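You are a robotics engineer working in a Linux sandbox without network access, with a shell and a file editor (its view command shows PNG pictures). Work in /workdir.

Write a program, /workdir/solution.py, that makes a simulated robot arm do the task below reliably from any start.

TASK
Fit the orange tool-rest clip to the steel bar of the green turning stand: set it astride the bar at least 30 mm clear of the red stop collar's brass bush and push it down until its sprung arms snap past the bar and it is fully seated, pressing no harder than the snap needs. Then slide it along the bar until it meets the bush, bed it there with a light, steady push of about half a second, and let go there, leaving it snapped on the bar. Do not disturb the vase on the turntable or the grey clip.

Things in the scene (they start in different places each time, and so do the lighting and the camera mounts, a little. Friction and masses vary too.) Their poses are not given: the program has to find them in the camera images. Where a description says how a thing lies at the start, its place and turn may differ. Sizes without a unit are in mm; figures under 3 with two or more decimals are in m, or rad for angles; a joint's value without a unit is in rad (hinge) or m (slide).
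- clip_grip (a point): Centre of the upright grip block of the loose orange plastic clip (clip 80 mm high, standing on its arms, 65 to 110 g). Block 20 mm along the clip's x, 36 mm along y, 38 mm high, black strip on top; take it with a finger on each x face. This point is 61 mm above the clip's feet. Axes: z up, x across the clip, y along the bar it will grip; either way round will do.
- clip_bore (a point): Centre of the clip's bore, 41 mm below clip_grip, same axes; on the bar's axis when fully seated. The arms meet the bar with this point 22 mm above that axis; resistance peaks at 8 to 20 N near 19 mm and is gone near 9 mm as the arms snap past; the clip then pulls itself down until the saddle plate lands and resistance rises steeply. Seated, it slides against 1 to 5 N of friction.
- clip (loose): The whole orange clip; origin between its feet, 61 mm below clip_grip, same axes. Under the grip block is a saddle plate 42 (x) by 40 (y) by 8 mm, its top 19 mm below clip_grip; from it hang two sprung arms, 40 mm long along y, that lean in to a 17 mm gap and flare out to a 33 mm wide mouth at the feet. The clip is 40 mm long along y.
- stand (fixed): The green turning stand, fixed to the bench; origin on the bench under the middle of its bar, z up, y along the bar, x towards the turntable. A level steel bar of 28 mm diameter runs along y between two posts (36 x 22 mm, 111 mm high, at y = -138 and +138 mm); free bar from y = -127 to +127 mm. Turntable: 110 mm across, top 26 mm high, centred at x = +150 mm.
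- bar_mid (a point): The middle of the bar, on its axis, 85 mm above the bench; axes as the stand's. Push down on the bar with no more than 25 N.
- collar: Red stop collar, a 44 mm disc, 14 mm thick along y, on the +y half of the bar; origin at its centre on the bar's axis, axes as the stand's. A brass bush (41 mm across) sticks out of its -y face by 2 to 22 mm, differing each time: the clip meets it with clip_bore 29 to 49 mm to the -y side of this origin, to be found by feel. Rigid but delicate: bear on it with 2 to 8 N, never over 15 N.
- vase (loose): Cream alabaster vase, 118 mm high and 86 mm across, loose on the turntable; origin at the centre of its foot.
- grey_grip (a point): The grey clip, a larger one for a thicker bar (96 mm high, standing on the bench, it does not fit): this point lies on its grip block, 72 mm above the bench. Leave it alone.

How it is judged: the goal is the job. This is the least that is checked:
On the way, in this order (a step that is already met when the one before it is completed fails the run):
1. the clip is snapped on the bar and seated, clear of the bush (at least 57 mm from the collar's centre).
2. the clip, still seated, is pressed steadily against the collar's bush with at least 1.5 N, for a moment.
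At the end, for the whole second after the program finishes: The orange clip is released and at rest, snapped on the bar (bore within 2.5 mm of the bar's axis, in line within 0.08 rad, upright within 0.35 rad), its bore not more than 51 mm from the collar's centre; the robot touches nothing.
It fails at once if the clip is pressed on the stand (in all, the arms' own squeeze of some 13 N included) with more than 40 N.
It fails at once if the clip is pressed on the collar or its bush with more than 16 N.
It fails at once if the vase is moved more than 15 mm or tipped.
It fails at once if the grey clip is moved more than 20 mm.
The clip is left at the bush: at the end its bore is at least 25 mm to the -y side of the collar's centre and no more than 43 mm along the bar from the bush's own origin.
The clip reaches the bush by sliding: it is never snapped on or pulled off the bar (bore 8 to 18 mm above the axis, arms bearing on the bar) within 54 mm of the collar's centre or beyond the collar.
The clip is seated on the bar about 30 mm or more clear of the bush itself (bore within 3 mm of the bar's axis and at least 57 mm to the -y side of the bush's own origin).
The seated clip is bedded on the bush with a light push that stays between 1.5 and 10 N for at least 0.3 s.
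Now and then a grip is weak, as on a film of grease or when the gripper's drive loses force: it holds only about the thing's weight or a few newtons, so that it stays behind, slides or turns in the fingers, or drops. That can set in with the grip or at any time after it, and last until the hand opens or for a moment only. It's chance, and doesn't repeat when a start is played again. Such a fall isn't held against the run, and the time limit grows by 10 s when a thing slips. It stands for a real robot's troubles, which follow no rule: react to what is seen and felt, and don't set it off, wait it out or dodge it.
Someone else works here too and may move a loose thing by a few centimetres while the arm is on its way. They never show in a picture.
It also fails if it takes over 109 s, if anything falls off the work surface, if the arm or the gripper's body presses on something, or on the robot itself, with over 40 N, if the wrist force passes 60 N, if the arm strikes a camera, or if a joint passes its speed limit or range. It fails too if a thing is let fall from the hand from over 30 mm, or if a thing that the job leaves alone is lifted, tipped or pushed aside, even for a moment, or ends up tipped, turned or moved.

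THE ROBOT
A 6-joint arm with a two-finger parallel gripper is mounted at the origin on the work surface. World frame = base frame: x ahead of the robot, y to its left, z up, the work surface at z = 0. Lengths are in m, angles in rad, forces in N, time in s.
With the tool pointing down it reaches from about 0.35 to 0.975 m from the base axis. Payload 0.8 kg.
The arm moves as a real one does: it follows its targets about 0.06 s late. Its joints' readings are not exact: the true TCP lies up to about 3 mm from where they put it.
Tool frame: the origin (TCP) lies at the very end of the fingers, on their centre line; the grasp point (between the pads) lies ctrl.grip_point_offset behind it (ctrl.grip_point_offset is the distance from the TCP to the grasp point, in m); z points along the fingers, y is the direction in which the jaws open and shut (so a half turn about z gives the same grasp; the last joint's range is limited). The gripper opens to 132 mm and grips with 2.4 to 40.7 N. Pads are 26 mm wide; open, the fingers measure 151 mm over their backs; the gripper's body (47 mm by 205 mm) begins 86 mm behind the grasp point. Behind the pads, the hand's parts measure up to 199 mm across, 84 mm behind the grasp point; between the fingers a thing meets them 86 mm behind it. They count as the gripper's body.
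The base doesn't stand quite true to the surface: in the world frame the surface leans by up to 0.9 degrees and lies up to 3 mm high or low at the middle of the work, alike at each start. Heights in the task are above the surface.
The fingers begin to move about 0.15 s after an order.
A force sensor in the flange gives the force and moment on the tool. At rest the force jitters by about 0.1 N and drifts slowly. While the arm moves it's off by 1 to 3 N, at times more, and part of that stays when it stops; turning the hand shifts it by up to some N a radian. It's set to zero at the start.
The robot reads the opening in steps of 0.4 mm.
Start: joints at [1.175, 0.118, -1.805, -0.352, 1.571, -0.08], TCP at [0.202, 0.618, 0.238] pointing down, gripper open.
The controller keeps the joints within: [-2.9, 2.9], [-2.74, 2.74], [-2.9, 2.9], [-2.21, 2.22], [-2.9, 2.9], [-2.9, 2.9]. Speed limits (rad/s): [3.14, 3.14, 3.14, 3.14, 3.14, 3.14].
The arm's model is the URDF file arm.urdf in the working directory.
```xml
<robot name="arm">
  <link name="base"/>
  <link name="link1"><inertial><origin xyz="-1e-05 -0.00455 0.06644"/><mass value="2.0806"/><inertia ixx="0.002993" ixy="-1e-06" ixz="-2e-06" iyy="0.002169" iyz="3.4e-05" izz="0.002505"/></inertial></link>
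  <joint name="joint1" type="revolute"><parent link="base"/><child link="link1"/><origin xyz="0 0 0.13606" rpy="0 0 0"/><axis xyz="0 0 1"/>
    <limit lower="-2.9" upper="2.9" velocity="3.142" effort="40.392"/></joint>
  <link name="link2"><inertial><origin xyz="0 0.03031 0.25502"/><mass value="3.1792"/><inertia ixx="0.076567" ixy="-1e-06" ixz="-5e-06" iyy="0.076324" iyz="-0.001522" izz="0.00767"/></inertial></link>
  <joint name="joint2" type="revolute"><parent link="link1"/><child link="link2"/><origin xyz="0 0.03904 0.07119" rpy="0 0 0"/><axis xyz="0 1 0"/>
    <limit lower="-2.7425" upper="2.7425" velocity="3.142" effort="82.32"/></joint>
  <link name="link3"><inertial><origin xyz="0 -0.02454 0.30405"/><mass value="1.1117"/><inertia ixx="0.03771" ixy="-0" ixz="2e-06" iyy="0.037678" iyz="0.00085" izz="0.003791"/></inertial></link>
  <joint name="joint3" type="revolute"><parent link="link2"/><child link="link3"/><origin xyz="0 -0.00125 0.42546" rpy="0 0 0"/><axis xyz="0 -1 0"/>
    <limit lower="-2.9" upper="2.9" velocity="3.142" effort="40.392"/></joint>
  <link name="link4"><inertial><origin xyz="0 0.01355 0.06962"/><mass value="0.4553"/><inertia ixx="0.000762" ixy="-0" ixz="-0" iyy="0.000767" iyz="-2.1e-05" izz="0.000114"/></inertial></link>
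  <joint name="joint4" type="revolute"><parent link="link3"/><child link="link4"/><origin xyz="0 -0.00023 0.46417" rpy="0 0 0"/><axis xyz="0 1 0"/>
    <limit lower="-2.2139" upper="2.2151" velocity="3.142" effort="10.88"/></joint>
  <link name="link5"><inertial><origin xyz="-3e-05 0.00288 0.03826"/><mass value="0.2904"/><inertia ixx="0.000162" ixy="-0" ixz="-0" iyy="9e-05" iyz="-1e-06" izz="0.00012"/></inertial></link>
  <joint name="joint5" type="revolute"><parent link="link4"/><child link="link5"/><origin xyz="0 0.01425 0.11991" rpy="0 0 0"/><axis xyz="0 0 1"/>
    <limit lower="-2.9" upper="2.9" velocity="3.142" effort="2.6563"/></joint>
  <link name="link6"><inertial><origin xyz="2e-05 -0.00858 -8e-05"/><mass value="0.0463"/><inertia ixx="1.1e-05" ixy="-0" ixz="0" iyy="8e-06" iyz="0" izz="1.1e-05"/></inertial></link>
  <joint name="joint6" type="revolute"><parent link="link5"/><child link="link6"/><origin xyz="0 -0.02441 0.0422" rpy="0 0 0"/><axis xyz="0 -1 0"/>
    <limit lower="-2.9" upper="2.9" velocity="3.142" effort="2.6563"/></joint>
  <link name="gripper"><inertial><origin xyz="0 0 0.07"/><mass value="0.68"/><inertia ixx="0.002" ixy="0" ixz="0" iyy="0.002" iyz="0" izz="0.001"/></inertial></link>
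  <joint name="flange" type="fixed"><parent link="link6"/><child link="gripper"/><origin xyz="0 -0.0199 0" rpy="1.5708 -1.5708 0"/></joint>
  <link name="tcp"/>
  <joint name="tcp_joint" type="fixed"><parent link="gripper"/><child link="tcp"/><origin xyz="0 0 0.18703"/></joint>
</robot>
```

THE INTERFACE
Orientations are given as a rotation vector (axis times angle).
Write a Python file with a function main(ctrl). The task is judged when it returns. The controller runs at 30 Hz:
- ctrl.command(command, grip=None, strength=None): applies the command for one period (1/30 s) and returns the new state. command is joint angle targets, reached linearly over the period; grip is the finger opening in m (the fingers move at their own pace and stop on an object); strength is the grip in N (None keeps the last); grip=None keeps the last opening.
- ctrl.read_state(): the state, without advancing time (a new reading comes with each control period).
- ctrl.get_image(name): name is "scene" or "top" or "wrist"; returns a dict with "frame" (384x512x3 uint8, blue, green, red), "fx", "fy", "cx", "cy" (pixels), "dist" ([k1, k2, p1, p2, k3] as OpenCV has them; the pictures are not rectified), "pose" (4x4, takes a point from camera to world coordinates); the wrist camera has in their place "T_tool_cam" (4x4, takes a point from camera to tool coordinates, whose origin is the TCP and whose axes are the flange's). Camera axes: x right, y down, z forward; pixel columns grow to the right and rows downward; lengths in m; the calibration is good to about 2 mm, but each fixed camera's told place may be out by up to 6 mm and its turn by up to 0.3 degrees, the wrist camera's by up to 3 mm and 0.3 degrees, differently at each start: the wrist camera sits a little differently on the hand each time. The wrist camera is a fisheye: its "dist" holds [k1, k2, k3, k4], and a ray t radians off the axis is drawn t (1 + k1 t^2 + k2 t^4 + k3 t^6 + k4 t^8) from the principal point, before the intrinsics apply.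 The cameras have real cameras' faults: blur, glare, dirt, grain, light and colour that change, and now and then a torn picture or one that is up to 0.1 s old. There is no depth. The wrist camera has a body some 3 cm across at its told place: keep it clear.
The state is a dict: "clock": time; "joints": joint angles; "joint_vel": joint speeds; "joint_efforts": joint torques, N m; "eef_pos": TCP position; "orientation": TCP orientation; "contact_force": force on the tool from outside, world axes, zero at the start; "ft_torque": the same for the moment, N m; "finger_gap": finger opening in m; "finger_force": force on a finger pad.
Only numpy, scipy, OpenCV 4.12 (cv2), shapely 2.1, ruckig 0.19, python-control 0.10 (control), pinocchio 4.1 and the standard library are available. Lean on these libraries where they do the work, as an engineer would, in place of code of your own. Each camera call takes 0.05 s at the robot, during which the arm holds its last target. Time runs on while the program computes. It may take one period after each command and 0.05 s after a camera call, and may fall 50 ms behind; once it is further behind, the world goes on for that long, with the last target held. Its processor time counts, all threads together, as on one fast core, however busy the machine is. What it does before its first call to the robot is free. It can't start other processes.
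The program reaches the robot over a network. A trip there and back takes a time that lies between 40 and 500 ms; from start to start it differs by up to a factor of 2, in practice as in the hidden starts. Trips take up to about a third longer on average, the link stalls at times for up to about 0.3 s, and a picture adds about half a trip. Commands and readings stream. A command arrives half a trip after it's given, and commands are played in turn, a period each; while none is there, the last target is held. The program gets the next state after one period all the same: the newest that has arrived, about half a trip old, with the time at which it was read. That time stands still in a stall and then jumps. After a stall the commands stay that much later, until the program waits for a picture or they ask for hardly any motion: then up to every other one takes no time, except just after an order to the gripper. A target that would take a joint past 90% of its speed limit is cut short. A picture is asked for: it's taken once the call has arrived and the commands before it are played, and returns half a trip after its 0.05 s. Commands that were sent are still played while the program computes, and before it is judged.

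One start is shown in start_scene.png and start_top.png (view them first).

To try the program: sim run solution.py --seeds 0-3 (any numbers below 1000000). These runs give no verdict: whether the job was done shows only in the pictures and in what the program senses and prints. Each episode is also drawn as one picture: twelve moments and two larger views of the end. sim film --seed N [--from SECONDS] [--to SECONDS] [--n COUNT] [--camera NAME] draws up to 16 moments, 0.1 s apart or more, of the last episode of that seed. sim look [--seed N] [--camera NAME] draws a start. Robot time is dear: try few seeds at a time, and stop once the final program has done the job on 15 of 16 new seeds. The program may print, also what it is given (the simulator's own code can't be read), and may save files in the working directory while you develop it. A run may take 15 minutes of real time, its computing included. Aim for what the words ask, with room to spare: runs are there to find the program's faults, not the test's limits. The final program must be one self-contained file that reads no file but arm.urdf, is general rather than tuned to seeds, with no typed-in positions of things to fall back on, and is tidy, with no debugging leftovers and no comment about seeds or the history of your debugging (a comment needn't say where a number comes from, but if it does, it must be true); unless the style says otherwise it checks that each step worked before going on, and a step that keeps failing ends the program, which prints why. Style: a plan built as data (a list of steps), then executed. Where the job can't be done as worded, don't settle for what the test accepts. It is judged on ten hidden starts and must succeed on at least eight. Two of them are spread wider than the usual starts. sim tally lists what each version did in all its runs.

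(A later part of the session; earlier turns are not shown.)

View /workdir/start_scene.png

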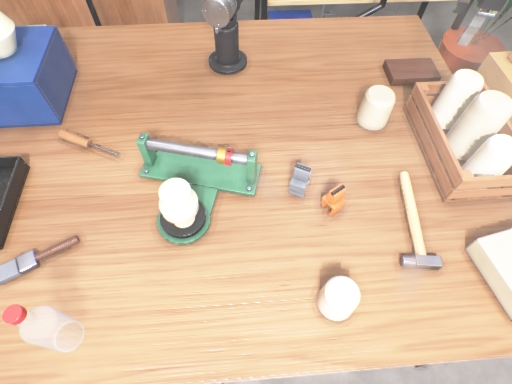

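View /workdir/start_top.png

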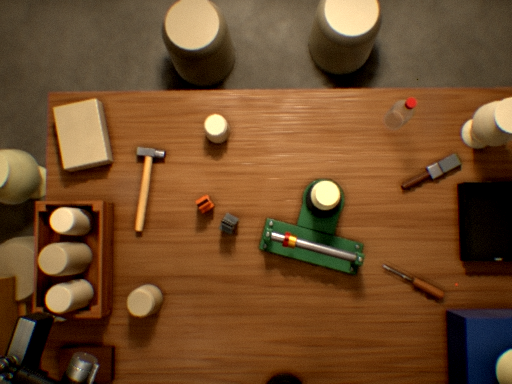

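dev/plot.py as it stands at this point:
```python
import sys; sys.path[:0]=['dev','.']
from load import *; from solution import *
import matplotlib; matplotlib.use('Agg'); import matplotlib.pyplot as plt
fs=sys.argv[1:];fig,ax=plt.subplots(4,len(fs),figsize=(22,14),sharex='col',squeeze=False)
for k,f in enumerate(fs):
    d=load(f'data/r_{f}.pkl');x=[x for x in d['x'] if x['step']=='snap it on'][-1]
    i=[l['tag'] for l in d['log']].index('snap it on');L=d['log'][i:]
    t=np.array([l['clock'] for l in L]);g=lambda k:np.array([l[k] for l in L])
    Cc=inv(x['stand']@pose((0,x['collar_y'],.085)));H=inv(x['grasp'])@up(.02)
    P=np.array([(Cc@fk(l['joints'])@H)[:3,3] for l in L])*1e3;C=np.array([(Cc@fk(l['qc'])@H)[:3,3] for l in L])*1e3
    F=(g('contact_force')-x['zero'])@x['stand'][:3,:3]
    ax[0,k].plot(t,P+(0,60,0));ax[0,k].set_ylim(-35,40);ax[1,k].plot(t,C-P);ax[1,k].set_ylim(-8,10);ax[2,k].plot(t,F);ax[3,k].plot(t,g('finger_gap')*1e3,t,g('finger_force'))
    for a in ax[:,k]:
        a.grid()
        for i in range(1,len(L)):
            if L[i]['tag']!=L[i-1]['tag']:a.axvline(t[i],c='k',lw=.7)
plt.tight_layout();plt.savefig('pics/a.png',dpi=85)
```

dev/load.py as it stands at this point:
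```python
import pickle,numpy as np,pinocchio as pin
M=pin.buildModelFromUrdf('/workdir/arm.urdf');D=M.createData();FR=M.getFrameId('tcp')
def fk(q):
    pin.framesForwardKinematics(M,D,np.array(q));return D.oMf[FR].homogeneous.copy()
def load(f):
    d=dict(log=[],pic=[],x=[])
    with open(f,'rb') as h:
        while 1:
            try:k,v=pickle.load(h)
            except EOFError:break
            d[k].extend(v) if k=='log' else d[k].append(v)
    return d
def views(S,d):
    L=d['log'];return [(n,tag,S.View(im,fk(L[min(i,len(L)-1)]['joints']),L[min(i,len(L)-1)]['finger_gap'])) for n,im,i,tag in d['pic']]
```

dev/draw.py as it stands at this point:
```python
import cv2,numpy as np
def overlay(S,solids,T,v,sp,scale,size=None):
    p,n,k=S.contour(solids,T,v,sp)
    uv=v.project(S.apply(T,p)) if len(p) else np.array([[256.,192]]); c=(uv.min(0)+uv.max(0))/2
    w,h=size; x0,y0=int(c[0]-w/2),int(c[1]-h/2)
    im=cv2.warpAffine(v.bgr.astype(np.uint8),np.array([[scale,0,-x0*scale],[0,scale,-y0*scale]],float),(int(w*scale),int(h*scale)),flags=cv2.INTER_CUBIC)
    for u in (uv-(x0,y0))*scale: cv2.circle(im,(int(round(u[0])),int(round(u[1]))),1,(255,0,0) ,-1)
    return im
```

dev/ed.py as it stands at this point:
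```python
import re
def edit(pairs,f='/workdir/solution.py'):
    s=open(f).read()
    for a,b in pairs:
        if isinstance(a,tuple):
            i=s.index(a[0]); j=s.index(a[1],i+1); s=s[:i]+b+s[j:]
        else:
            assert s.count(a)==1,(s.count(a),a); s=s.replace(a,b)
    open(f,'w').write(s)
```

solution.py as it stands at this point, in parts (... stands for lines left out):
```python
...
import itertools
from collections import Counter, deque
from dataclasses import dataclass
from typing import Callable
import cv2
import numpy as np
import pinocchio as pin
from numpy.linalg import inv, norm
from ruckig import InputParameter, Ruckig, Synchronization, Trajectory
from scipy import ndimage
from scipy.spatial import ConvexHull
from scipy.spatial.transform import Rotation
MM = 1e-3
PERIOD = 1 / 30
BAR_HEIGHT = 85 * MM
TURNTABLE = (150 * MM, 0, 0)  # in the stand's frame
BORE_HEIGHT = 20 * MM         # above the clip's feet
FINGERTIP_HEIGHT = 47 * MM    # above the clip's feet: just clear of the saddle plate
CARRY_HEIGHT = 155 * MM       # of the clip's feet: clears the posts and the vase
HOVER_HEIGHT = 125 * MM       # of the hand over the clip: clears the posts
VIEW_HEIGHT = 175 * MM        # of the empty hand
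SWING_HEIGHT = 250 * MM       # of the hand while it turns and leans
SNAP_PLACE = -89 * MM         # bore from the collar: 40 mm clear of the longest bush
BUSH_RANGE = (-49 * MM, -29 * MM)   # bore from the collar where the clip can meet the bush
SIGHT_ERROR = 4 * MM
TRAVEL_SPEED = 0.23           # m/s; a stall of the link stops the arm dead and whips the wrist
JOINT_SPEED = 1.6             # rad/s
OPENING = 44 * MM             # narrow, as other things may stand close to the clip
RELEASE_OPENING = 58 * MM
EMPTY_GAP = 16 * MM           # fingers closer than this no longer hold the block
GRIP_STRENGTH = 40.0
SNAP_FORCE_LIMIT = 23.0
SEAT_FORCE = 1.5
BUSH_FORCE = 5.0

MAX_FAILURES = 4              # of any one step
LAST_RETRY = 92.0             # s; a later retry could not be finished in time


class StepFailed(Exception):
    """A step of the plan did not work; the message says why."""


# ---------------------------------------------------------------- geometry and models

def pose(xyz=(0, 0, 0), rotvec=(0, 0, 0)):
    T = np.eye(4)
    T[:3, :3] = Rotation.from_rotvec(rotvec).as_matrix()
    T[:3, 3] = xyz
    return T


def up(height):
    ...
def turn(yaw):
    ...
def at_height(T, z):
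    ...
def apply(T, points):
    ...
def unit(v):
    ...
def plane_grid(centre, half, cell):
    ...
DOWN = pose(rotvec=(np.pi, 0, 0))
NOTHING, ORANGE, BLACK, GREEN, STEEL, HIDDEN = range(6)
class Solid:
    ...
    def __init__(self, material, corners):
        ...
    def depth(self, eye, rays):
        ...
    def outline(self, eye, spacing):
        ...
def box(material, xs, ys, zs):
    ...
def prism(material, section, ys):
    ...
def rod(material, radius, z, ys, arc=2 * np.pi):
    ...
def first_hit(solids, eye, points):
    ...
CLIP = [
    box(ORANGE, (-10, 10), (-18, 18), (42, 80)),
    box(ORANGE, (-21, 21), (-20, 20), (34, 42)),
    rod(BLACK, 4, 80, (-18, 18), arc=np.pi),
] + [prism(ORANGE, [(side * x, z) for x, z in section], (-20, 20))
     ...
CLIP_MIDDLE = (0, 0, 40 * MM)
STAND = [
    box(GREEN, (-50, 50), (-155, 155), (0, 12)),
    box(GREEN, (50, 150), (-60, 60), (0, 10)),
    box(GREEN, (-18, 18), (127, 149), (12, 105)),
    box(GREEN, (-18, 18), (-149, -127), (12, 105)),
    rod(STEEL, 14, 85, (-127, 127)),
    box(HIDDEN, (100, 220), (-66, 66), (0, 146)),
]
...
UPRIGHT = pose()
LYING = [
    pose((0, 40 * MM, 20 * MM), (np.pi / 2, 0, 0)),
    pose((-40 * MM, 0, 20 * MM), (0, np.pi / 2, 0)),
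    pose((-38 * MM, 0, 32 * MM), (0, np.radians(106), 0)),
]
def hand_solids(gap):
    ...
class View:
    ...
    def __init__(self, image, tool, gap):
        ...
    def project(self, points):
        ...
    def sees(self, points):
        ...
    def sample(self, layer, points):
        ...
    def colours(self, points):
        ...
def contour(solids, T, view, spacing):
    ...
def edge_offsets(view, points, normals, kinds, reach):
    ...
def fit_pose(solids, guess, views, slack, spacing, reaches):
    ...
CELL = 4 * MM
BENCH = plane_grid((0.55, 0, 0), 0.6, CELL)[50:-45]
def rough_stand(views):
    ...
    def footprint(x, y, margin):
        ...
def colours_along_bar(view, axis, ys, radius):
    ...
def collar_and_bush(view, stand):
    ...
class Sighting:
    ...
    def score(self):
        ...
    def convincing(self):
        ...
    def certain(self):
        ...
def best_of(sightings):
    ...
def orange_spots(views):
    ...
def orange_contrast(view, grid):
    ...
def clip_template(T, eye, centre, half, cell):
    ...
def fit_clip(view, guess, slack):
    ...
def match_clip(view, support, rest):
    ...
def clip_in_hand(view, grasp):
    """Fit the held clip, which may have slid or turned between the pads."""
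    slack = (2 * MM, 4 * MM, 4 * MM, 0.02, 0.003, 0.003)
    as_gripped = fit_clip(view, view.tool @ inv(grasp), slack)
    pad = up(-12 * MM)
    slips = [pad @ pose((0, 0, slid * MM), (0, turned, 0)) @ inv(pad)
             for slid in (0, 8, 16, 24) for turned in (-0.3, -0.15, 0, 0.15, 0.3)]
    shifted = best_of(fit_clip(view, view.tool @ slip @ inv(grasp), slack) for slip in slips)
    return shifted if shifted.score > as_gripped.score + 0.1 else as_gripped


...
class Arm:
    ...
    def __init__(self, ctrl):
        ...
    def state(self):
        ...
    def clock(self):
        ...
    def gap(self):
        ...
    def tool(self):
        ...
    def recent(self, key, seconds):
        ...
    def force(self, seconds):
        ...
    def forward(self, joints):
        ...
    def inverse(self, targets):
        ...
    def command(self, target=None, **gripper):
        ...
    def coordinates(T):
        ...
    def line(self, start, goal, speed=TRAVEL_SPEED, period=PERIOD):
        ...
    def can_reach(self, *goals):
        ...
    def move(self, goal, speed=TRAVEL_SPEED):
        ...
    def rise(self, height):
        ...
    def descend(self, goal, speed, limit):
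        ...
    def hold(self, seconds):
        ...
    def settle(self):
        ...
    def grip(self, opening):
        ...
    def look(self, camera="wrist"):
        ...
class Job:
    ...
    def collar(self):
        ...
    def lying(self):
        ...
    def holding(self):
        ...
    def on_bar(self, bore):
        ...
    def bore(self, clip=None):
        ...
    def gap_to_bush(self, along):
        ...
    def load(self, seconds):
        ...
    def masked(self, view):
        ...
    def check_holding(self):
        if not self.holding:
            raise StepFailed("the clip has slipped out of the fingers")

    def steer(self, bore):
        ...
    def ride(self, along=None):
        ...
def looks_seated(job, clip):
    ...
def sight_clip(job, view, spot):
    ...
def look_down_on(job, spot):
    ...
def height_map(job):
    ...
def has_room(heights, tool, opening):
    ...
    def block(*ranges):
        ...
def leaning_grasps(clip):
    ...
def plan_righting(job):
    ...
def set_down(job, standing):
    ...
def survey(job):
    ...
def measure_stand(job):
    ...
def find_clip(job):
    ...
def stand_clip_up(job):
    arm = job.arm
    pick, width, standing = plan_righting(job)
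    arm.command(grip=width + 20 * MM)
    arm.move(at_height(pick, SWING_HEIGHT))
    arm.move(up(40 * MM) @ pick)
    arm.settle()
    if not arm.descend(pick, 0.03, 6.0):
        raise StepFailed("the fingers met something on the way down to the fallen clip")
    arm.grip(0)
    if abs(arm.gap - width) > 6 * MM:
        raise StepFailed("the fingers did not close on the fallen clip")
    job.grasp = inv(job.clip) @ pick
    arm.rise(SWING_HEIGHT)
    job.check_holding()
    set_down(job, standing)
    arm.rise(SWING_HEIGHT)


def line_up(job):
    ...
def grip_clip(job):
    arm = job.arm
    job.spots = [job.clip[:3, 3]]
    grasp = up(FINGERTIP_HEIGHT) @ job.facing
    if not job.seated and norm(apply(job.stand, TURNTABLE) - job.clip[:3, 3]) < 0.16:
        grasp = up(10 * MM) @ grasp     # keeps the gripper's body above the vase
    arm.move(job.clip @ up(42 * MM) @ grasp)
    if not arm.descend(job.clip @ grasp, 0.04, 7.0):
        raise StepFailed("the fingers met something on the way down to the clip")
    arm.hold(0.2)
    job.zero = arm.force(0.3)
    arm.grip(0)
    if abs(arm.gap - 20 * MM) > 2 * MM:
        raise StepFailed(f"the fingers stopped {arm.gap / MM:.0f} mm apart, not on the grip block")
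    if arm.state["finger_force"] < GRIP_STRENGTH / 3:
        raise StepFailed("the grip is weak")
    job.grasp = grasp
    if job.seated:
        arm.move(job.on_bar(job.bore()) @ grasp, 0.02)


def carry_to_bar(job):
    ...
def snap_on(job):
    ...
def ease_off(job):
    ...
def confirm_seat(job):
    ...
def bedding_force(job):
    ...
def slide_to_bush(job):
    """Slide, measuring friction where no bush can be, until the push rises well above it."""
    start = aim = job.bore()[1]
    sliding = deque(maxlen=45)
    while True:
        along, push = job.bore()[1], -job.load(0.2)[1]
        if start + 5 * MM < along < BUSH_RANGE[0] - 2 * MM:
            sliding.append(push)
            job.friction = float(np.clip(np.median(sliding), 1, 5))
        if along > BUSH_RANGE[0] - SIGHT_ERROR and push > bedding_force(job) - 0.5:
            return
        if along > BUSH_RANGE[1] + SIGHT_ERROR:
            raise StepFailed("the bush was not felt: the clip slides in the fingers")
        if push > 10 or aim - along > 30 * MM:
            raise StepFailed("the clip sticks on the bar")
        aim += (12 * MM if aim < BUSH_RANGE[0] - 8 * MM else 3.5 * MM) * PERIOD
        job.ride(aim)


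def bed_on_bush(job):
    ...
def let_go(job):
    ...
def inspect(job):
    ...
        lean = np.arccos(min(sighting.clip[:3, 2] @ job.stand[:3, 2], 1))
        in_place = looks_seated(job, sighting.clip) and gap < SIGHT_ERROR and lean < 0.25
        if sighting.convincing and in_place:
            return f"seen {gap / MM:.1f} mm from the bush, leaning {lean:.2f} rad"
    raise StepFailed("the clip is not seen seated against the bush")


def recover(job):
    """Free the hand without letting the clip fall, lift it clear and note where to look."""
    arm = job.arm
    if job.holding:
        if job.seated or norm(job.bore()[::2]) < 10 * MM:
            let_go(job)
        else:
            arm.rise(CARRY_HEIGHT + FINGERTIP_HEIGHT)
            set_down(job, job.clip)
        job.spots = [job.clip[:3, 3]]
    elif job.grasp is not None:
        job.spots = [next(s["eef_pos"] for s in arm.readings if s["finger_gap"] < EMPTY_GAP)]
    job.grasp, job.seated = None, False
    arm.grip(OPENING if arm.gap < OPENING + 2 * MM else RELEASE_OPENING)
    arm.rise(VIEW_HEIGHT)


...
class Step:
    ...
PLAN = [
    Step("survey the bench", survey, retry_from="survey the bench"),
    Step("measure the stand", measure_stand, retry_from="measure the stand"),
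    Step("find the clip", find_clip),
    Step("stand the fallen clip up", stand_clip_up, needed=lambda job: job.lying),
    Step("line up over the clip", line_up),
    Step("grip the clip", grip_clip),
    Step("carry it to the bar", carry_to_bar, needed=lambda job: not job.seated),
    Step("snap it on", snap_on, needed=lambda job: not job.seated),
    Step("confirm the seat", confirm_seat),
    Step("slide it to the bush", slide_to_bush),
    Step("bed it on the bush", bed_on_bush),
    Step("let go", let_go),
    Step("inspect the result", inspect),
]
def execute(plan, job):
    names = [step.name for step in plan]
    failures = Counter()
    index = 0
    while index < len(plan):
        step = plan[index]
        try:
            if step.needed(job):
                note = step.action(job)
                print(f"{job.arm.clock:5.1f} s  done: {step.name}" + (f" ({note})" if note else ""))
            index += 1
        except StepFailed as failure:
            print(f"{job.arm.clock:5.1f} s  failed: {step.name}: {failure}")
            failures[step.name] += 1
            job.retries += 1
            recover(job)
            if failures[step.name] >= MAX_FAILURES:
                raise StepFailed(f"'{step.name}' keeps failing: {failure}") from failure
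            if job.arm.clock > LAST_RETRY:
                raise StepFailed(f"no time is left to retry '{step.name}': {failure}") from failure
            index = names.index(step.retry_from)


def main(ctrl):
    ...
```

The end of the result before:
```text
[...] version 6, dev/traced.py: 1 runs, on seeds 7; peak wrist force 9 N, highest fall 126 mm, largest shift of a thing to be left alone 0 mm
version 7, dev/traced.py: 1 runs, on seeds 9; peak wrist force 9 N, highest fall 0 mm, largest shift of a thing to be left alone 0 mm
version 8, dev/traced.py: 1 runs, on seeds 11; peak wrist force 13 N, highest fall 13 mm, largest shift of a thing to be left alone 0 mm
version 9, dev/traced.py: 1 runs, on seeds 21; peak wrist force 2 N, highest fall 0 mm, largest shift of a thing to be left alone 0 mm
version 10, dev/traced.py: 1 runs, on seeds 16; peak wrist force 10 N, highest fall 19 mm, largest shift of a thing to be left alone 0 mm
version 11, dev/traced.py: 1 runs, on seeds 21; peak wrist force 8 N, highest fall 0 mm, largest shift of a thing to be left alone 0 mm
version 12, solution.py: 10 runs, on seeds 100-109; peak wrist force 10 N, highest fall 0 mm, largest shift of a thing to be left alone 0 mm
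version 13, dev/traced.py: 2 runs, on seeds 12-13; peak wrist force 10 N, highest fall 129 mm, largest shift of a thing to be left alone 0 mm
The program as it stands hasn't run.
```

```bash
cd /workdir; python3 dev/plot.py 750087; cat > dev/t15.py <<'E'
import sys,glob; sys.path[:0]=['dev','.']
from load import *; import solution as S; from solution import *; from draw import overlay
d=load('data/r_750087.pkl');V=views(S,d)
v=[v for n,t,v in V if t=='carry it to the bar'][-1];x=[x for x in d['x'] if x['step']=='carry it to the bar'][-1]
g=up(.047)@x['facing']
print([(x['step'],np.round(x['grasp'][:3,3]*1e3,1)) for x in d['x'] if x['grasp'] is not None])
cv2.imwrite('pics/b.png',np.hstack([overlay(S,CLIP,v.tool@inv(G),v,.001,8,(70,100)) for G in (g,x['grasp'])]))
E
python3 dev/t15.py
```

View /workdir/pics/a.png

View /workdir/pics/b.png

```text
[('grip the clip', array([ 0.,  0., 47.])), ('carry it to the bar', array([ 0.,  0., 47.])), ('grip the clip', array([ 0.,  0., 47.])), ('carry it to the bar', array([-0.2,  2.1, 52.9])), ('snap it on', array([-0.2,  2.1, 46.4])), ('confirm the seat', array([-0.2,  2.1, 46.4])), ('slide it to the bush', array([-0.2,  2.1, 46.4]))]
```

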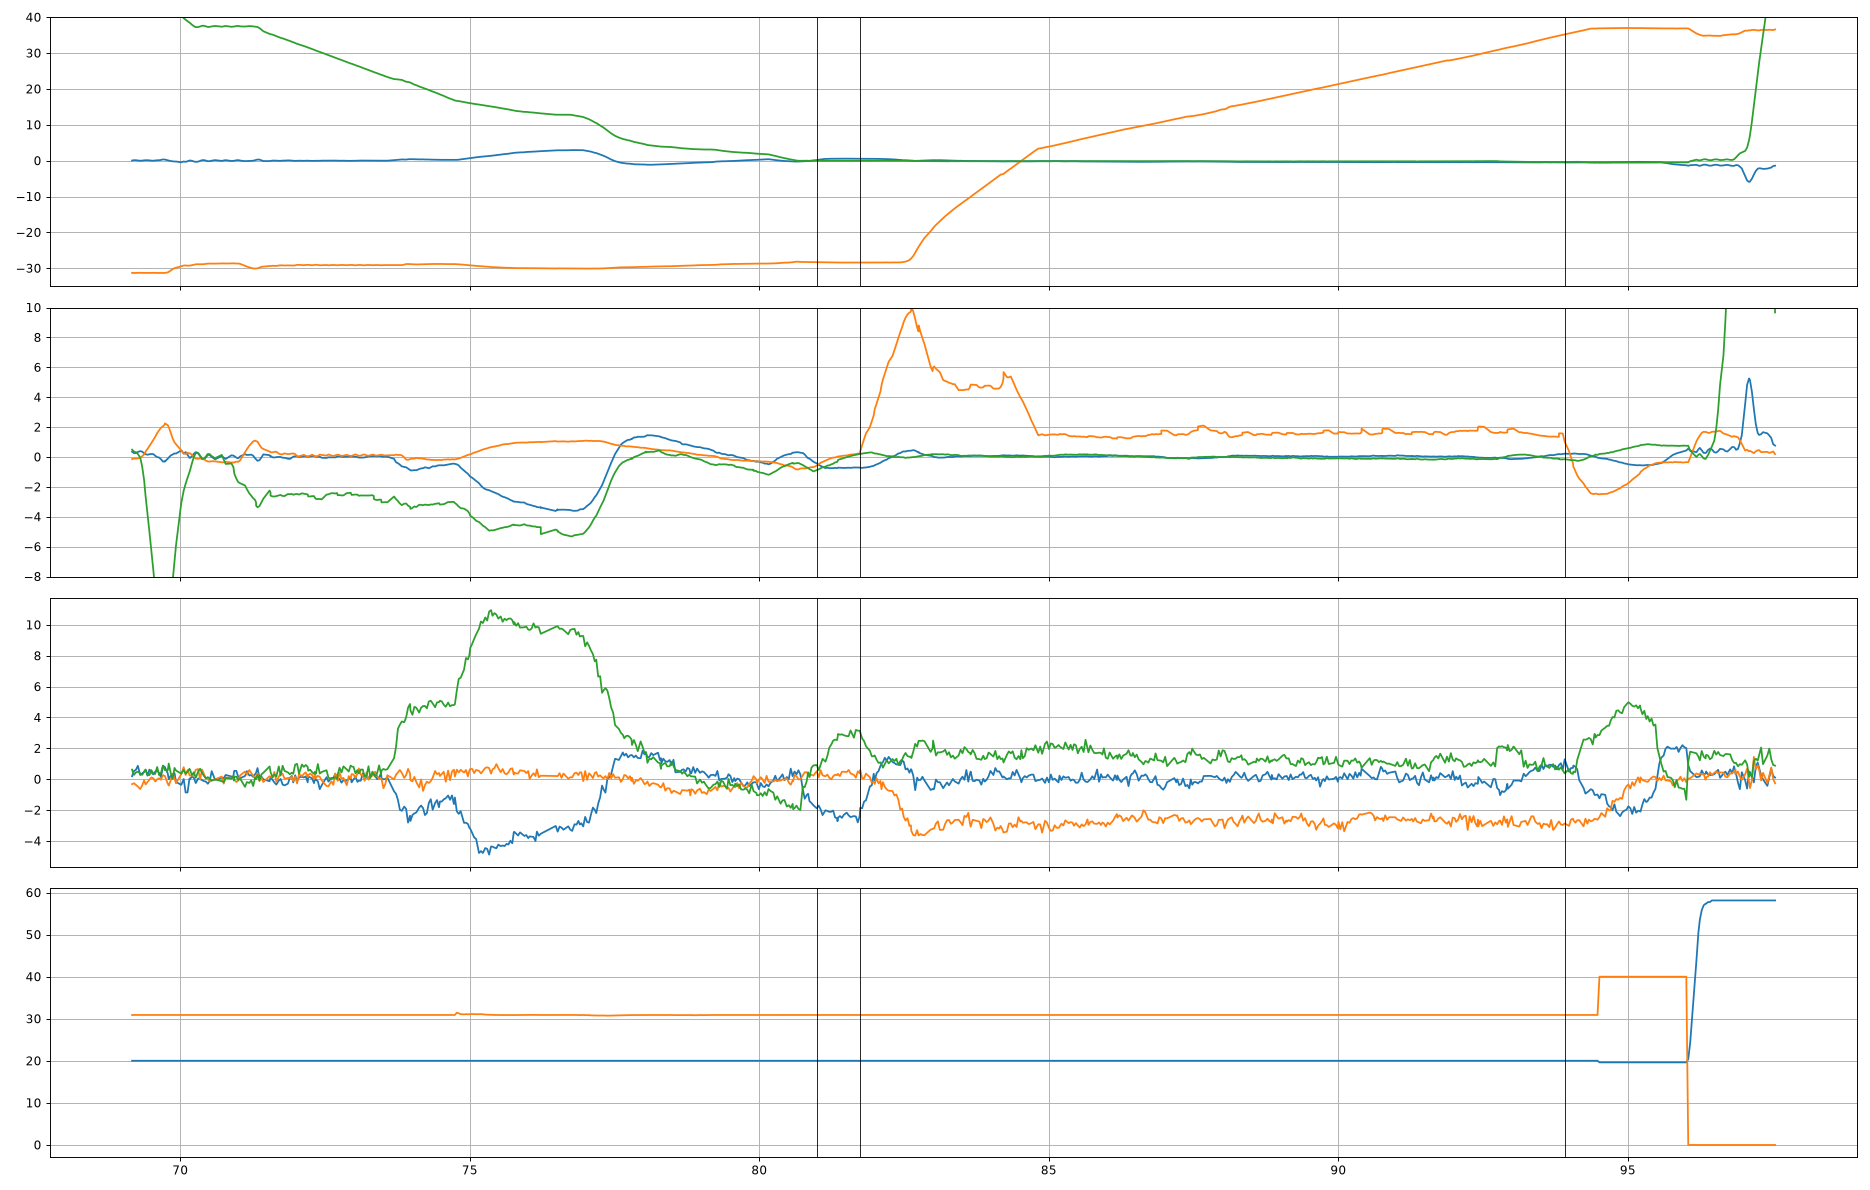

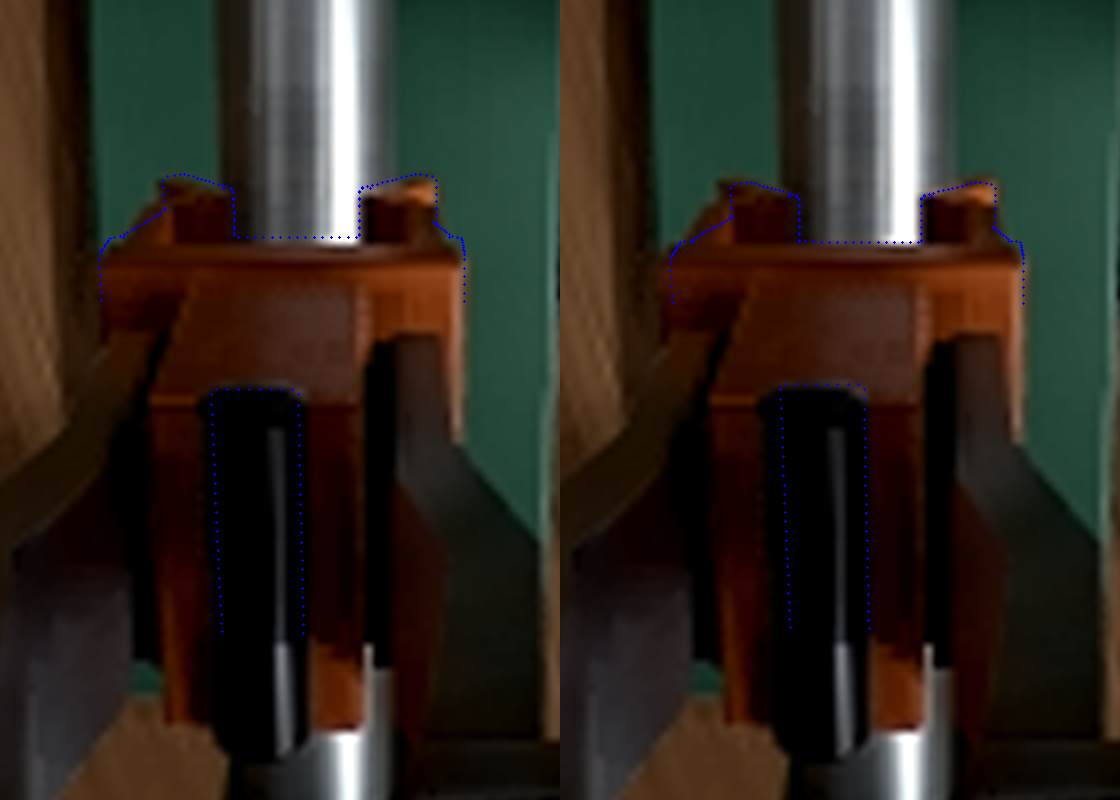

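```bash
cd /workdir; python3 - <<'E'
import sys; sys.path[:0]=['dev','.']
from load import *
L=load('data/r_750087.pkl')['log'];p=None
for l in L:
    f=round(l['finger_force']/3)
    if f!=p: print(round(l['clock'],2),round(l['finger_force'],1),round(l['finger_gap']*1e3,1),l['tag'])
    p=f
E
cat > dev/e11.py <<'E'
from ed import edit
edit([
("LAST_RETRY = 92.0             # s; a later retry could not be finished in time\n","LAST_RETRY = 92.0             # s; a later retry could not be finished in time\nSLIP_ALLOWANCE = 10.0         # s added to the time limit when the clip slips\n"),
('''the message says why."""
''','''the message says why."""


class Slipped(StepFailed):
    """The clip has slid in the fingers or out of them."""
'''),
('raise StepFailed("the clip has slipped out','raise Slipped("the clip has slipped out'),
('raise StepFailed("the bush was not felt','raise Slipped("the bush was not felt'),
("    index = 0\n","    index, last_retry = 0, LAST_RETRY\n"),
('''            recover(job)
''','''            if isinstance(failure, Slipped):
                last_retry = LAST_RETRY + SLIP_ALLOWANCE
            recover(job)
'''),
("job.arm.clock > LAST_RETRY:","job.arm.clock > last_retry:"),
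('''    arm.grip(0)
    if abs(arm.gap - 20 * MM)''','''    arm.grip(0)
    if arm.state["finger_force"] < 0.85 * GRIP_STRENGTH:
        print(f"the pads press with only {arm.state['finger_force']:.0f} N; gripping again")
        arm.grip(OPENING)
        arm.grip(0)
    if abs(arm.gap - 20 * MM)'''),
("slack = (2 * MM, 4 * MM, 4 * MM, 0.02","slack = (2 * MM, 3 * MM, 3 * MM, 0.02"),
])
E
python3 dev/e11.py; awk 'length>100' solution.py; python3 -m pyflakes solution.py; sim run solution.py --seeds 200-205 | tee f1.txt | grep -v -E "done: (survey|measure|line up|grip the|carry|slide|let go)"
```

```text
0.37 0.0 132.4 survey the bench
18.55 40.0 20.0 grip the clip
21.07 0.0 21.2 carry it to the bar
42.39 39.9 35.8 stand the fallen clip up
52.87 9.6 36.2 stand the fallen clip up
52.88 0.0 36.6 stand the fallen clip up
62.49 39.9 20.0 grip the clip
62.64 37.0 20.0 grip the clip
62.67 32.9 20.0 grip the clip
62.79 30.9 20.0 carry it to the bar
94.51 40.0 19.6 recover
96.04 0.0 20.4 recover
seed 200: ran (51.28 s, 1.44 s of it while the program computed)
  peaks (forces smoothed over 0.04 s; joint_speed as a share of its limit): {'wrist_N': 8.18, 'joint_speed': 0.19}
  printed:
     11.4 s  done: find the clip
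     34.4 s  done: snap it on (the snap took 8 N)
     35.2 s  done: confirm the seat (48 mm clear of the bush)
     45.2 s  done: bed it on the bush (pushed with 6.7 N, sliding friction 3.1 N)
     49.5 s  done: inspect the result (seen 0.6 mm from the bush, leaning 0.01 rad)
    The clip is snapped on the bar and bedded on the bush.
seed 201: ran (52.62 s, 1.46 s of it while the program computed)
  peaks (forces smoothed over 0.04 s; joint_speed as a share of its limit): {'wrist_N': 8.89, 'joint_speed': 0.47}
  printed:
     11.6 s  done: find the clip
     35.4 s  done: snap it on (the snap took 9 N)
     36.2 s  done: confirm the seat (51 mm clear of the bush)
     46.3 s  done: bed it on the bush (pushed with 6.3 N, sliding friction 2.3 N)
     50.7 s  done: inspect the result (seen 0.9 mm from the bush, leaning 0.01 rad)
    The clip is snapped on the bar and bedded on the bush.
seed 202: ran (51.2 s, 1.48 s of it while the program computed)
  peaks (forces smoothed over 0.04 s; joint_speed as a share of its limit): {'wrist_N': 8.33, 'joint_speed': 0.51}
  printed:
     11.2 s  done: find the clip
     33.1 s  done: snap it on (the snap took 9 N)
     33.9 s  done: confirm the seat (56 mm clear of the bush)
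     45.2 s  done: bed it on the bush (pushed with 6.2 N, sliding friction 2.8 N)
     49.3 s  done: inspect the result (seen 1.0 mm from the bush, leaning 0.01 rad)
    The clip is snapped on the bar and bedded on the bush.
seed 203: ran (59.14 s, 2.59 s of it while the program computed)
  peaks (forces smoothed over 0.04 s; joint_speed as a share of its limit): {'wrist_N': 8.7, 'joint_speed': 0.45}; upsets: ['clip was moved 23 mm at 15.5 s']
  printed:
     17.5 s  done: find the clip
     43.0 s  done: snap it on (the snap took 8 N)
     43.8 s  done: confirm the seat (43 mm clear of the bush)
     52.1 s  done: bed it on the bush (pushed with 6.3 N, sliding friction 2.6 N)
     57.2 s  done: inspect the result (seen 1.0 mm from the bush, leaning 0.01 rad)
    The clip is snapped on the bar and bedded on the bush.
seed 204: ran (52.35 s, 1.45 s of it while the program computed)
  peaks (forces smoothed over 0.04 s; joint_speed as a share of its limit): {'wrist_N': 8.32, 'joint_speed': 0.35}
  printed:
     10.7 s  done: find the clip
     33.4 s  done: snap it on (the snap took 8 N)
     34.2 s  done: confirm the seat (56 mm clear of the bush)
     46.5 s  done: bed it on the bush (pushed with 6.4 N, sliding friction 2.5 N)
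     50.5 s  done: inspect the result (seen 0.5 mm from the bush, leaning 0.01 rad)
    The clip is snapped on the bar and bedded on the bush.
seed 205: ran (57.61 s, 1.57 s of it while the program computed)
  peaks (forces smoothed over 0.04 s; joint_speed as a share of its limit): {'wrist_N': 9.74, 'joint_speed': 0.5}; upsets: ['clip was moved 21 mm at 4.9 s']
  printed:
     12.9 s  done: find the clip
     37.7 s  done: snap it on (the snap took 9 N)
     38.5 s  done: confirm the seat (57 mm clear of the bush)
     50.8 s  done: bed it on the bush (pushed with 6.2 N, sliding friction 3.0 N)
     55.6 s  done: inspect the result (seen 1.8 mm from the bush, leaning 0.01 rad)
    The clip is snapped on the bar and bedded on the bush.
seed 200 drawn, picture: /workdir/pics/film_36_200.png
seed 201 drawn, picture: /workdir/pics/film_36_201.png
seed 202 drawn, picture: /workdir/pics/film_36_202.png
seed 203 drawn, picture: /workdir/pics/film_36_203.png
seed 204 drawn, picture: /workdir/pics/film_36_204.png
seed 205 drawn, picture: /workdir/pics/film_36_205.png
6 run
```

```bash
cd /workdir; sim run solution.py --seeds 206-210 | tee f2.txt | grep -v -E "done: (survey|measure|line up|grip the|carry|slide|let go)"
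```

```text
seed 206: ran (53.41 s, 1.52 s of it while the program computed)
  peaks (forces smoothed over 0.04 s; joint_speed as a share of its limit): {'wrist_N': 7.96, 'joint_speed': 0.6}; upsets: ['clip was moved 22 mm at 9.7 s']
  printed:
     10.9 s  done: find the clip
     33.8 s  done: snap it on (the snap took 8 N)
     34.6 s  done: confirm the seat (58 mm clear of the bush)
     47.3 s  done: bed it on the bush (pushed with 5.9 N, sliding friction 1.9 N)
     51.6 s  done: inspect the result (seen 0.7 mm from the bush, leaning 0.00 rad)
    The clip is snapped on the bar and bedded on the bush.
seed 207: ran (55.42 s, 2.22 s of it while the program computed)
  peaks (forces smoothed over 0.04 s; joint_speed as a share of its limit): {'wrist_N': 9.59, 'joint_speed': 0.47}; upsets: ['clip was moved 16 mm at 4.0 s']
  printed:
     13.4 s  done: find the clip
     35.6 s  done: snap it on (the snap took 10 N)
     36.4 s  done: confirm the seat (49 mm clear of the bush)
     47.0 s  done: bed it on the bush (pushed with 7.0 N, sliding friction 3.6 N)
     53.1 s  done: inspect the result (seen 0.1 mm from the bush, leaning 0.00 rad)
    The clip is snapped on the bar and bedded on the bush.
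seed 208: ran (49.42 s, 1.47 s of it while the program computed)
  peaks (forces smoothed over 0.04 s; joint_speed as a share of its limit): {'wrist_N': 9.5, 'joint_speed': 0.38}
  printed:
     11.1 s  done: find the clip
     33.8 s  done: snap it on (the snap took 9 N)
     34.6 s  done: confirm the seat (45 mm clear of the bush)
     43.1 s  done: bed it on the bush (pushed with 6.5 N, sliding friction 3.0 N)
     47.6 s  done: inspect the result (seen 1.2 mm from the bush, leaning 0.01 rad)
    The clip is snapped on the bar and bedded on the bush.
seed 209: ran (47.27 s, 1.52 s of it while the program computed)
  peaks (forces smoothed over 0.04 s; joint_speed as a share of its limit): {'wrist_N': 9.04, 'joint_speed': 0.25}
  printed:
     10.8 s  done: find the clip
     32.2 s  done: snap it on (the snap took 9 N)
     33.1 s  done: confirm the seat (46 mm clear of the bush)
     41.6 s  done: bed it on the bush (pushed with 6.0 N, sliding friction 2.6 N)
     45.5 s  done: inspect the result (seen 1.1 mm from the bush, leaning 0.01 rad)
    The clip is snapped on the bar and bedded on the bush.
seed 210: ran (50.76 s, 1.53 s of it while the program computed)
  peaks (forces smoothed over 0.04 s; joint_speed as a share of its limit): {'wrist_N': 9.35, 'joint_speed': 0.25}; upsets: ['clip was moved 23 mm at 9.7 s']
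  printed:
     11.0 s  done: find the clip
     34.1 s  done: snap it on (the snap took 10 N)
     34.9 s  done: confirm the seat (51 mm clear of the bush)
     43.8 s  done: bed it on the bush (pushed with 7.1 N, sliding friction 2.8 N)
     49.0 s  done: inspect the result (seen 1.0 mm from the bush, leaning 0.01 rad)
    The clip is snapped on the bar and bedded on the bush.
seed 206 drawn, picture: /workdir/pics/film_41_206.png
seed 207 drawn, picture: /workdir/pics/film_41_207.png
seed 208 drawn, picture: /workdir/pics/film_41_208.png
seed 209 drawn, picture: /workdir/pics/film_41_209.png
seed 210 drawn, picture: /workdir/pics/film_41_210.png
5 run
```

```bash
cd /workdir; sim run solution.py --seeds 211-215 | tee f3.txt | grep -v -E "done: (survey|measure|line up|grip the|carry|slide|let go)"; sim tally | tail -3; python3 - <<'E'
import cv2,glob,numpy as np
t=[]
for s in range(200,216):
    im=cv2.imread(glob.glob(f'pics/film_*_{s}.png')[0])[800:960,200:400]
    im=cv2.resize(im,None,fx=2,fy=2,interpolation=cv2.INTER_CUBIC);cv2.putText(im,str(s),(5,20),0,.7,(0,255,255),2);t.append(im)
cv2.imwrite('pics/a.png',np.vstack([np.hstack(t[i*4:i*4+4]) for i in range(4)]))
E
mv f?.txt data/; grep -n -i -E "seed|debug|pickle|open\(" solution.py
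```

View /workdir/pics/a.png

```text
seed 211: ran (48.99 s, 1.57 s of it while the program computed)
  peaks (forces smoothed over 0.04 s; joint_speed as a share of its limit): {'wrist_N': 9.7, 'joint_speed': 0.54}; upsets: ['clip was moved 22 mm at 9.5 s']
  printed:
     11.0 s  done: find the clip
     34.1 s  done: snap it on (the snap took 10 N)
     34.9 s  done: confirm the seat (43 mm clear of the bush)
     42.1 s  done: bed it on the bush (pushed with 6.6 N, sliding friction 3.2 N)
     47.2 s  done: inspect the result (seen 0.7 mm from the bush, leaning 0.01 rad)
    The clip is snapped on the bar and bedded on the bush.
seed 212: ran (60.2 s, 1.5 s of it while the program computed)
  peaks (forces smoothed over 0.04 s; joint_speed as a share of its limit): {'wrist_N': 8.8, 'joint_speed': 0.46}
  printed:
     13.9 s  done: find the clip
     38.5 s  done: snap it on (the snap took 9 N)
     39.3 s  done: confirm the seat (61 mm clear of the bush)
     52.3 s  done: bed it on the bush (pushed with 6.6 N, sliding friction 3.0 N)
     58.2 s  done: inspect the result (seen 0.4 mm from the bush, leaning 0.01 rad)
    The clip is snapped on the bar and bedded on the bush.
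seed 213: ran (50.7 s, 2.38 s of it while the program computed)
  peaks (forces smoothed over 0.04 s; joint_speed as a share of its limit): {'wrist_N': 7.68, 'joint_speed': 0.31}
  printed:
     12.3 s  done: find the clip
     35.7 s  done: snap it on (the snap took 7 N)
     36.5 s  done: confirm the seat (43 mm clear of the bush)
     44.7 s  done: bed it on the bush (pushed with 6.9 N, sliding friction 3.2 N)
     48.9 s  done: inspect the result (seen 1.3 mm from the bush, leaning 0.01 rad)
    The clip is snapped on the bar and bedded on the bush.
seed 214: stopped at 109.01 s: out of time (109.01 s, 6.58 s of it while the program computed)
  peaks (forces smoothed over 0.04 s; joint_speed as a share of its limit): {'wrist_N': 11.0, 'joint_speed': 0.53}; upsets: ['clip was moved 24 mm at 9.7 s']
  printed:
     22.2 s  failed: find the clip: the orange clip is not seen
     32.1 s  done: find the clip
     40.8 s  failed: stand the fallen clip up: the fingers did not close on the fallen clip
     60.8 s  failed: find the clip: the orange clip is not seen
     70.1 s  done: find the clip
     95.4 s  done: snap it on (the snap took 10 N)
     96.2 s  done: confirm the seat (46 mm clear of the bush)
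    107.5 s  failed: bed it on the bush: the push on the bush does not hold steady
seed 215: ran (49.97 s, 1.82 s of it while the program computed)
  peaks (forces smoothed over 0.04 s; joint_speed as a share of its limit): {'wrist_N': 9.28, 'joint_speed': 0.47}; upsets: ['clip was moved 25 mm at 9.3 s']
  printed:
     11.1 s  done: find the clip
     33.0 s  done: snap it on (the snap took 10 N)
     33.8 s  done: confirm the seat (46 mm clear of the bush)
     42.6 s  done: bed it on the bush (pushed with 6.3 N, sliding friction 2.6 N)
     47.8 s  done: inspect the result (seen 1.1 mm from the bush, leaning 0.01 rad)
    The clip is snapped on the bar and bedded on the bush.
seed 211 drawn, picture: /workdir/pics/film_46_211.png
seed 212 drawn, picture: /workdir/pics/film_46_212.png
seed 213 drawn, picture: /workdir/pics/film_46_213.png
seed 214 drawn, picture: /workdir/pics/film_46_214.png
seed 215 drawn, picture: /workdir/pics/film_46_215.png
5 run
version 12, solution.py: 10 runs, on seeds 100-109; peak wrist force 10 N, highest fall 0 mm, largest shift of a thing to be left alone 0 mm
version 13, dev/traced.py: 2 runs, on seeds 12-13; peak wrist force 10 N, highest fall 129 mm, largest shift of a thing to be left alone 0 mm
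version 14, solution.py as it stands: 16 runs, on seeds 200-215; peak wrist force 11 N, highest fall 0 mm, largest shift of a thing to be left alone 0 mm
```

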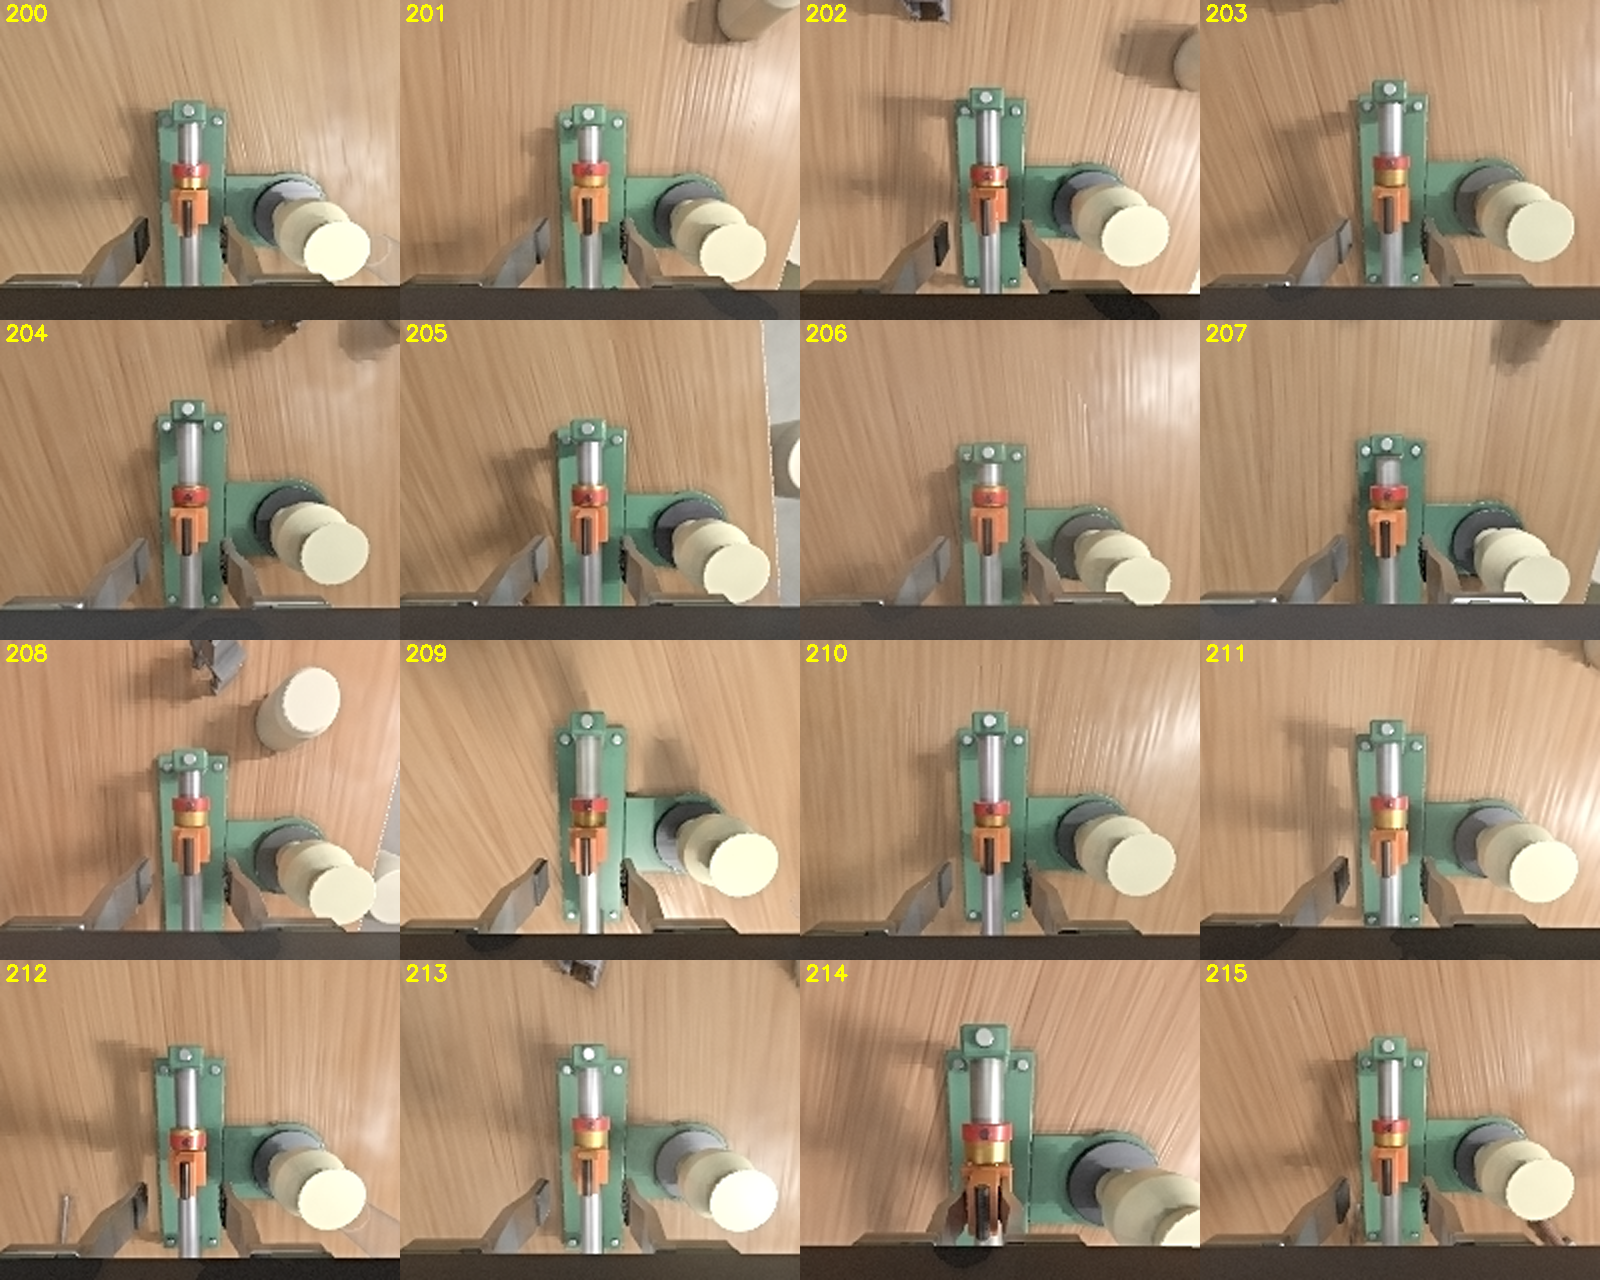

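```bash
cd /workdir; f=$(sim film --seed 214 --from 8 --to 70 --n 16 | awk '{print $2}'); cp $f pics/a.png; python3 - <<E
import cv2,numpy as np
cv2.imwrite('pics/b.png',np.hstack([cv2.imread(f) for f in ("$(sim look --seed 214 --camera wrist | awk '{print $2}')","$(sim look --seed 214 --camera top | awk '{print $2}')","$(sim look --seed 214 --camera scene | awk '{print $2}')")]))
E
grep -A22 "^seed 214:" data/f3.txt; grep -c "gripping again" data/f?.txt
```

View /workdir/pics/a.png

View /workdir/pics/b.png

```text
seed 214: stopped at 109.01 s: out of time (109.01 s, 6.58 s of it while the program computed)
  peaks (forces smoothed over 0.04 s; joint_speed as a share of its limit): {'wrist_N': 11.0, 'joint_speed': 0.53}; upsets: ['clip was moved 24 mm at 9.7 s']
  printed:
      1.1 s  done: survey the bench
      7.5 s  done: measure the stand
     22.2 s  failed: find the clip: the orange clip is not seen
     32.1 s  done: find the clip
     40.8 s  failed: stand the fallen clip up: the fingers did not close on the fallen clip
     60.8 s  failed: find the clip: the orange clip is not seen
     70.1 s  done: find the clip
     73.8 s  done: line up over the clip
     78.1 s  done: grip the clip
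     84.1 s  done: carry it to the bar
     95.4 s  done: snap it on (the snap took 10 N)
     96.2 s  done: confirm the seat (46 mm clear of the bush)
    103.5 s  done: slide it to the bush
    107.5 s  failed: bed it on the bush: the push on the bush does not hold steady
seed 215: ran (49.97 s, 1.82 s of it while the program computed)
  peaks (forces smoothed over 0.04 s; joint_speed as a share of its limit): {'wrist_N': 9.28, 'joint_speed': 0.47}; upsets: ['clip was moved 25 mm at 9.3 s']
  printed:
      0.8 s  done: survey the bench
      7.1 s  done: measure the stand
     11.1 s  done: find the clip
data/f1.txt:0
data/f2.txt:0
data/f3.txt:0
```

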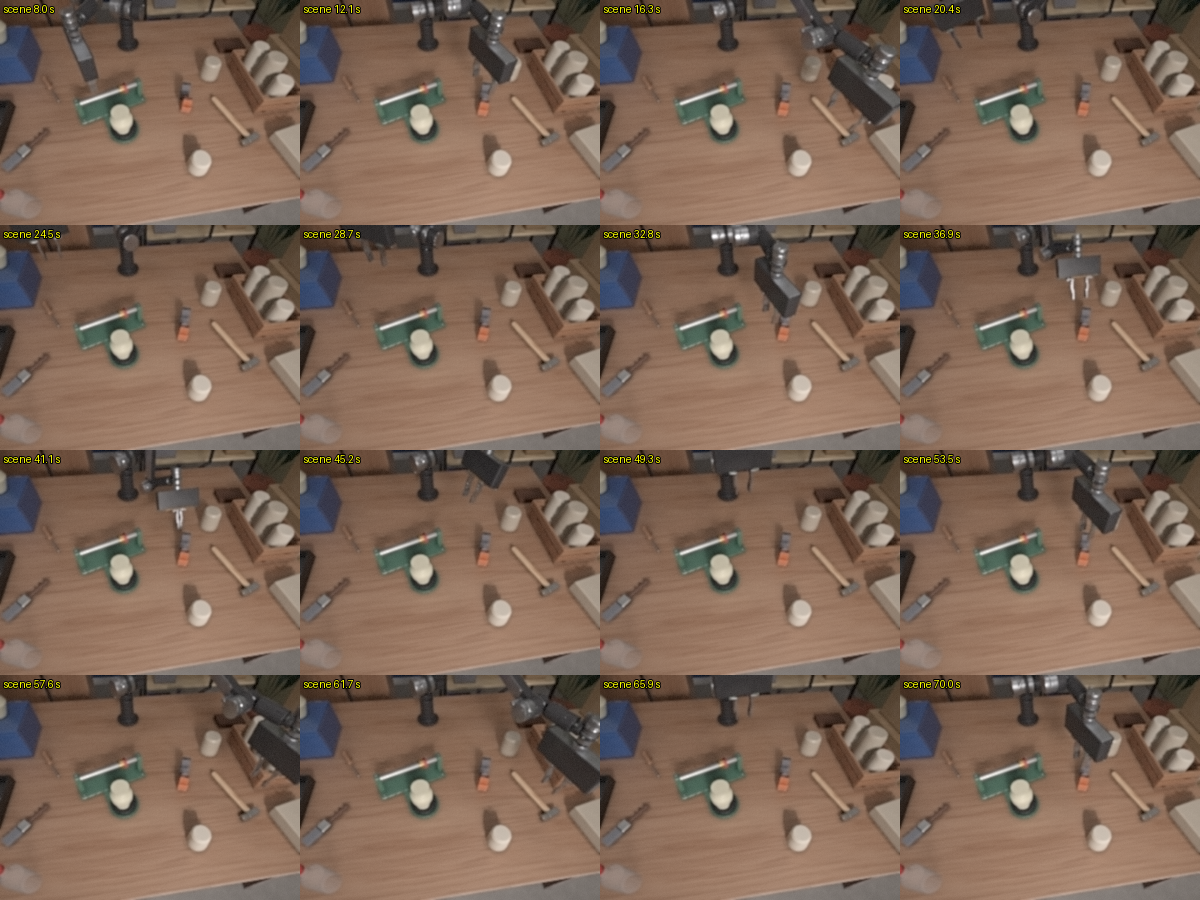

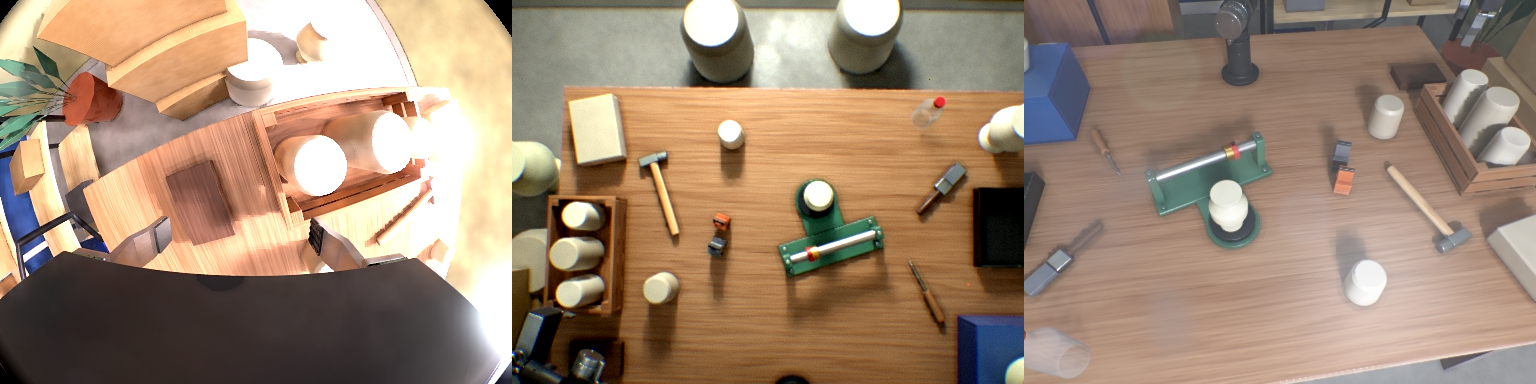

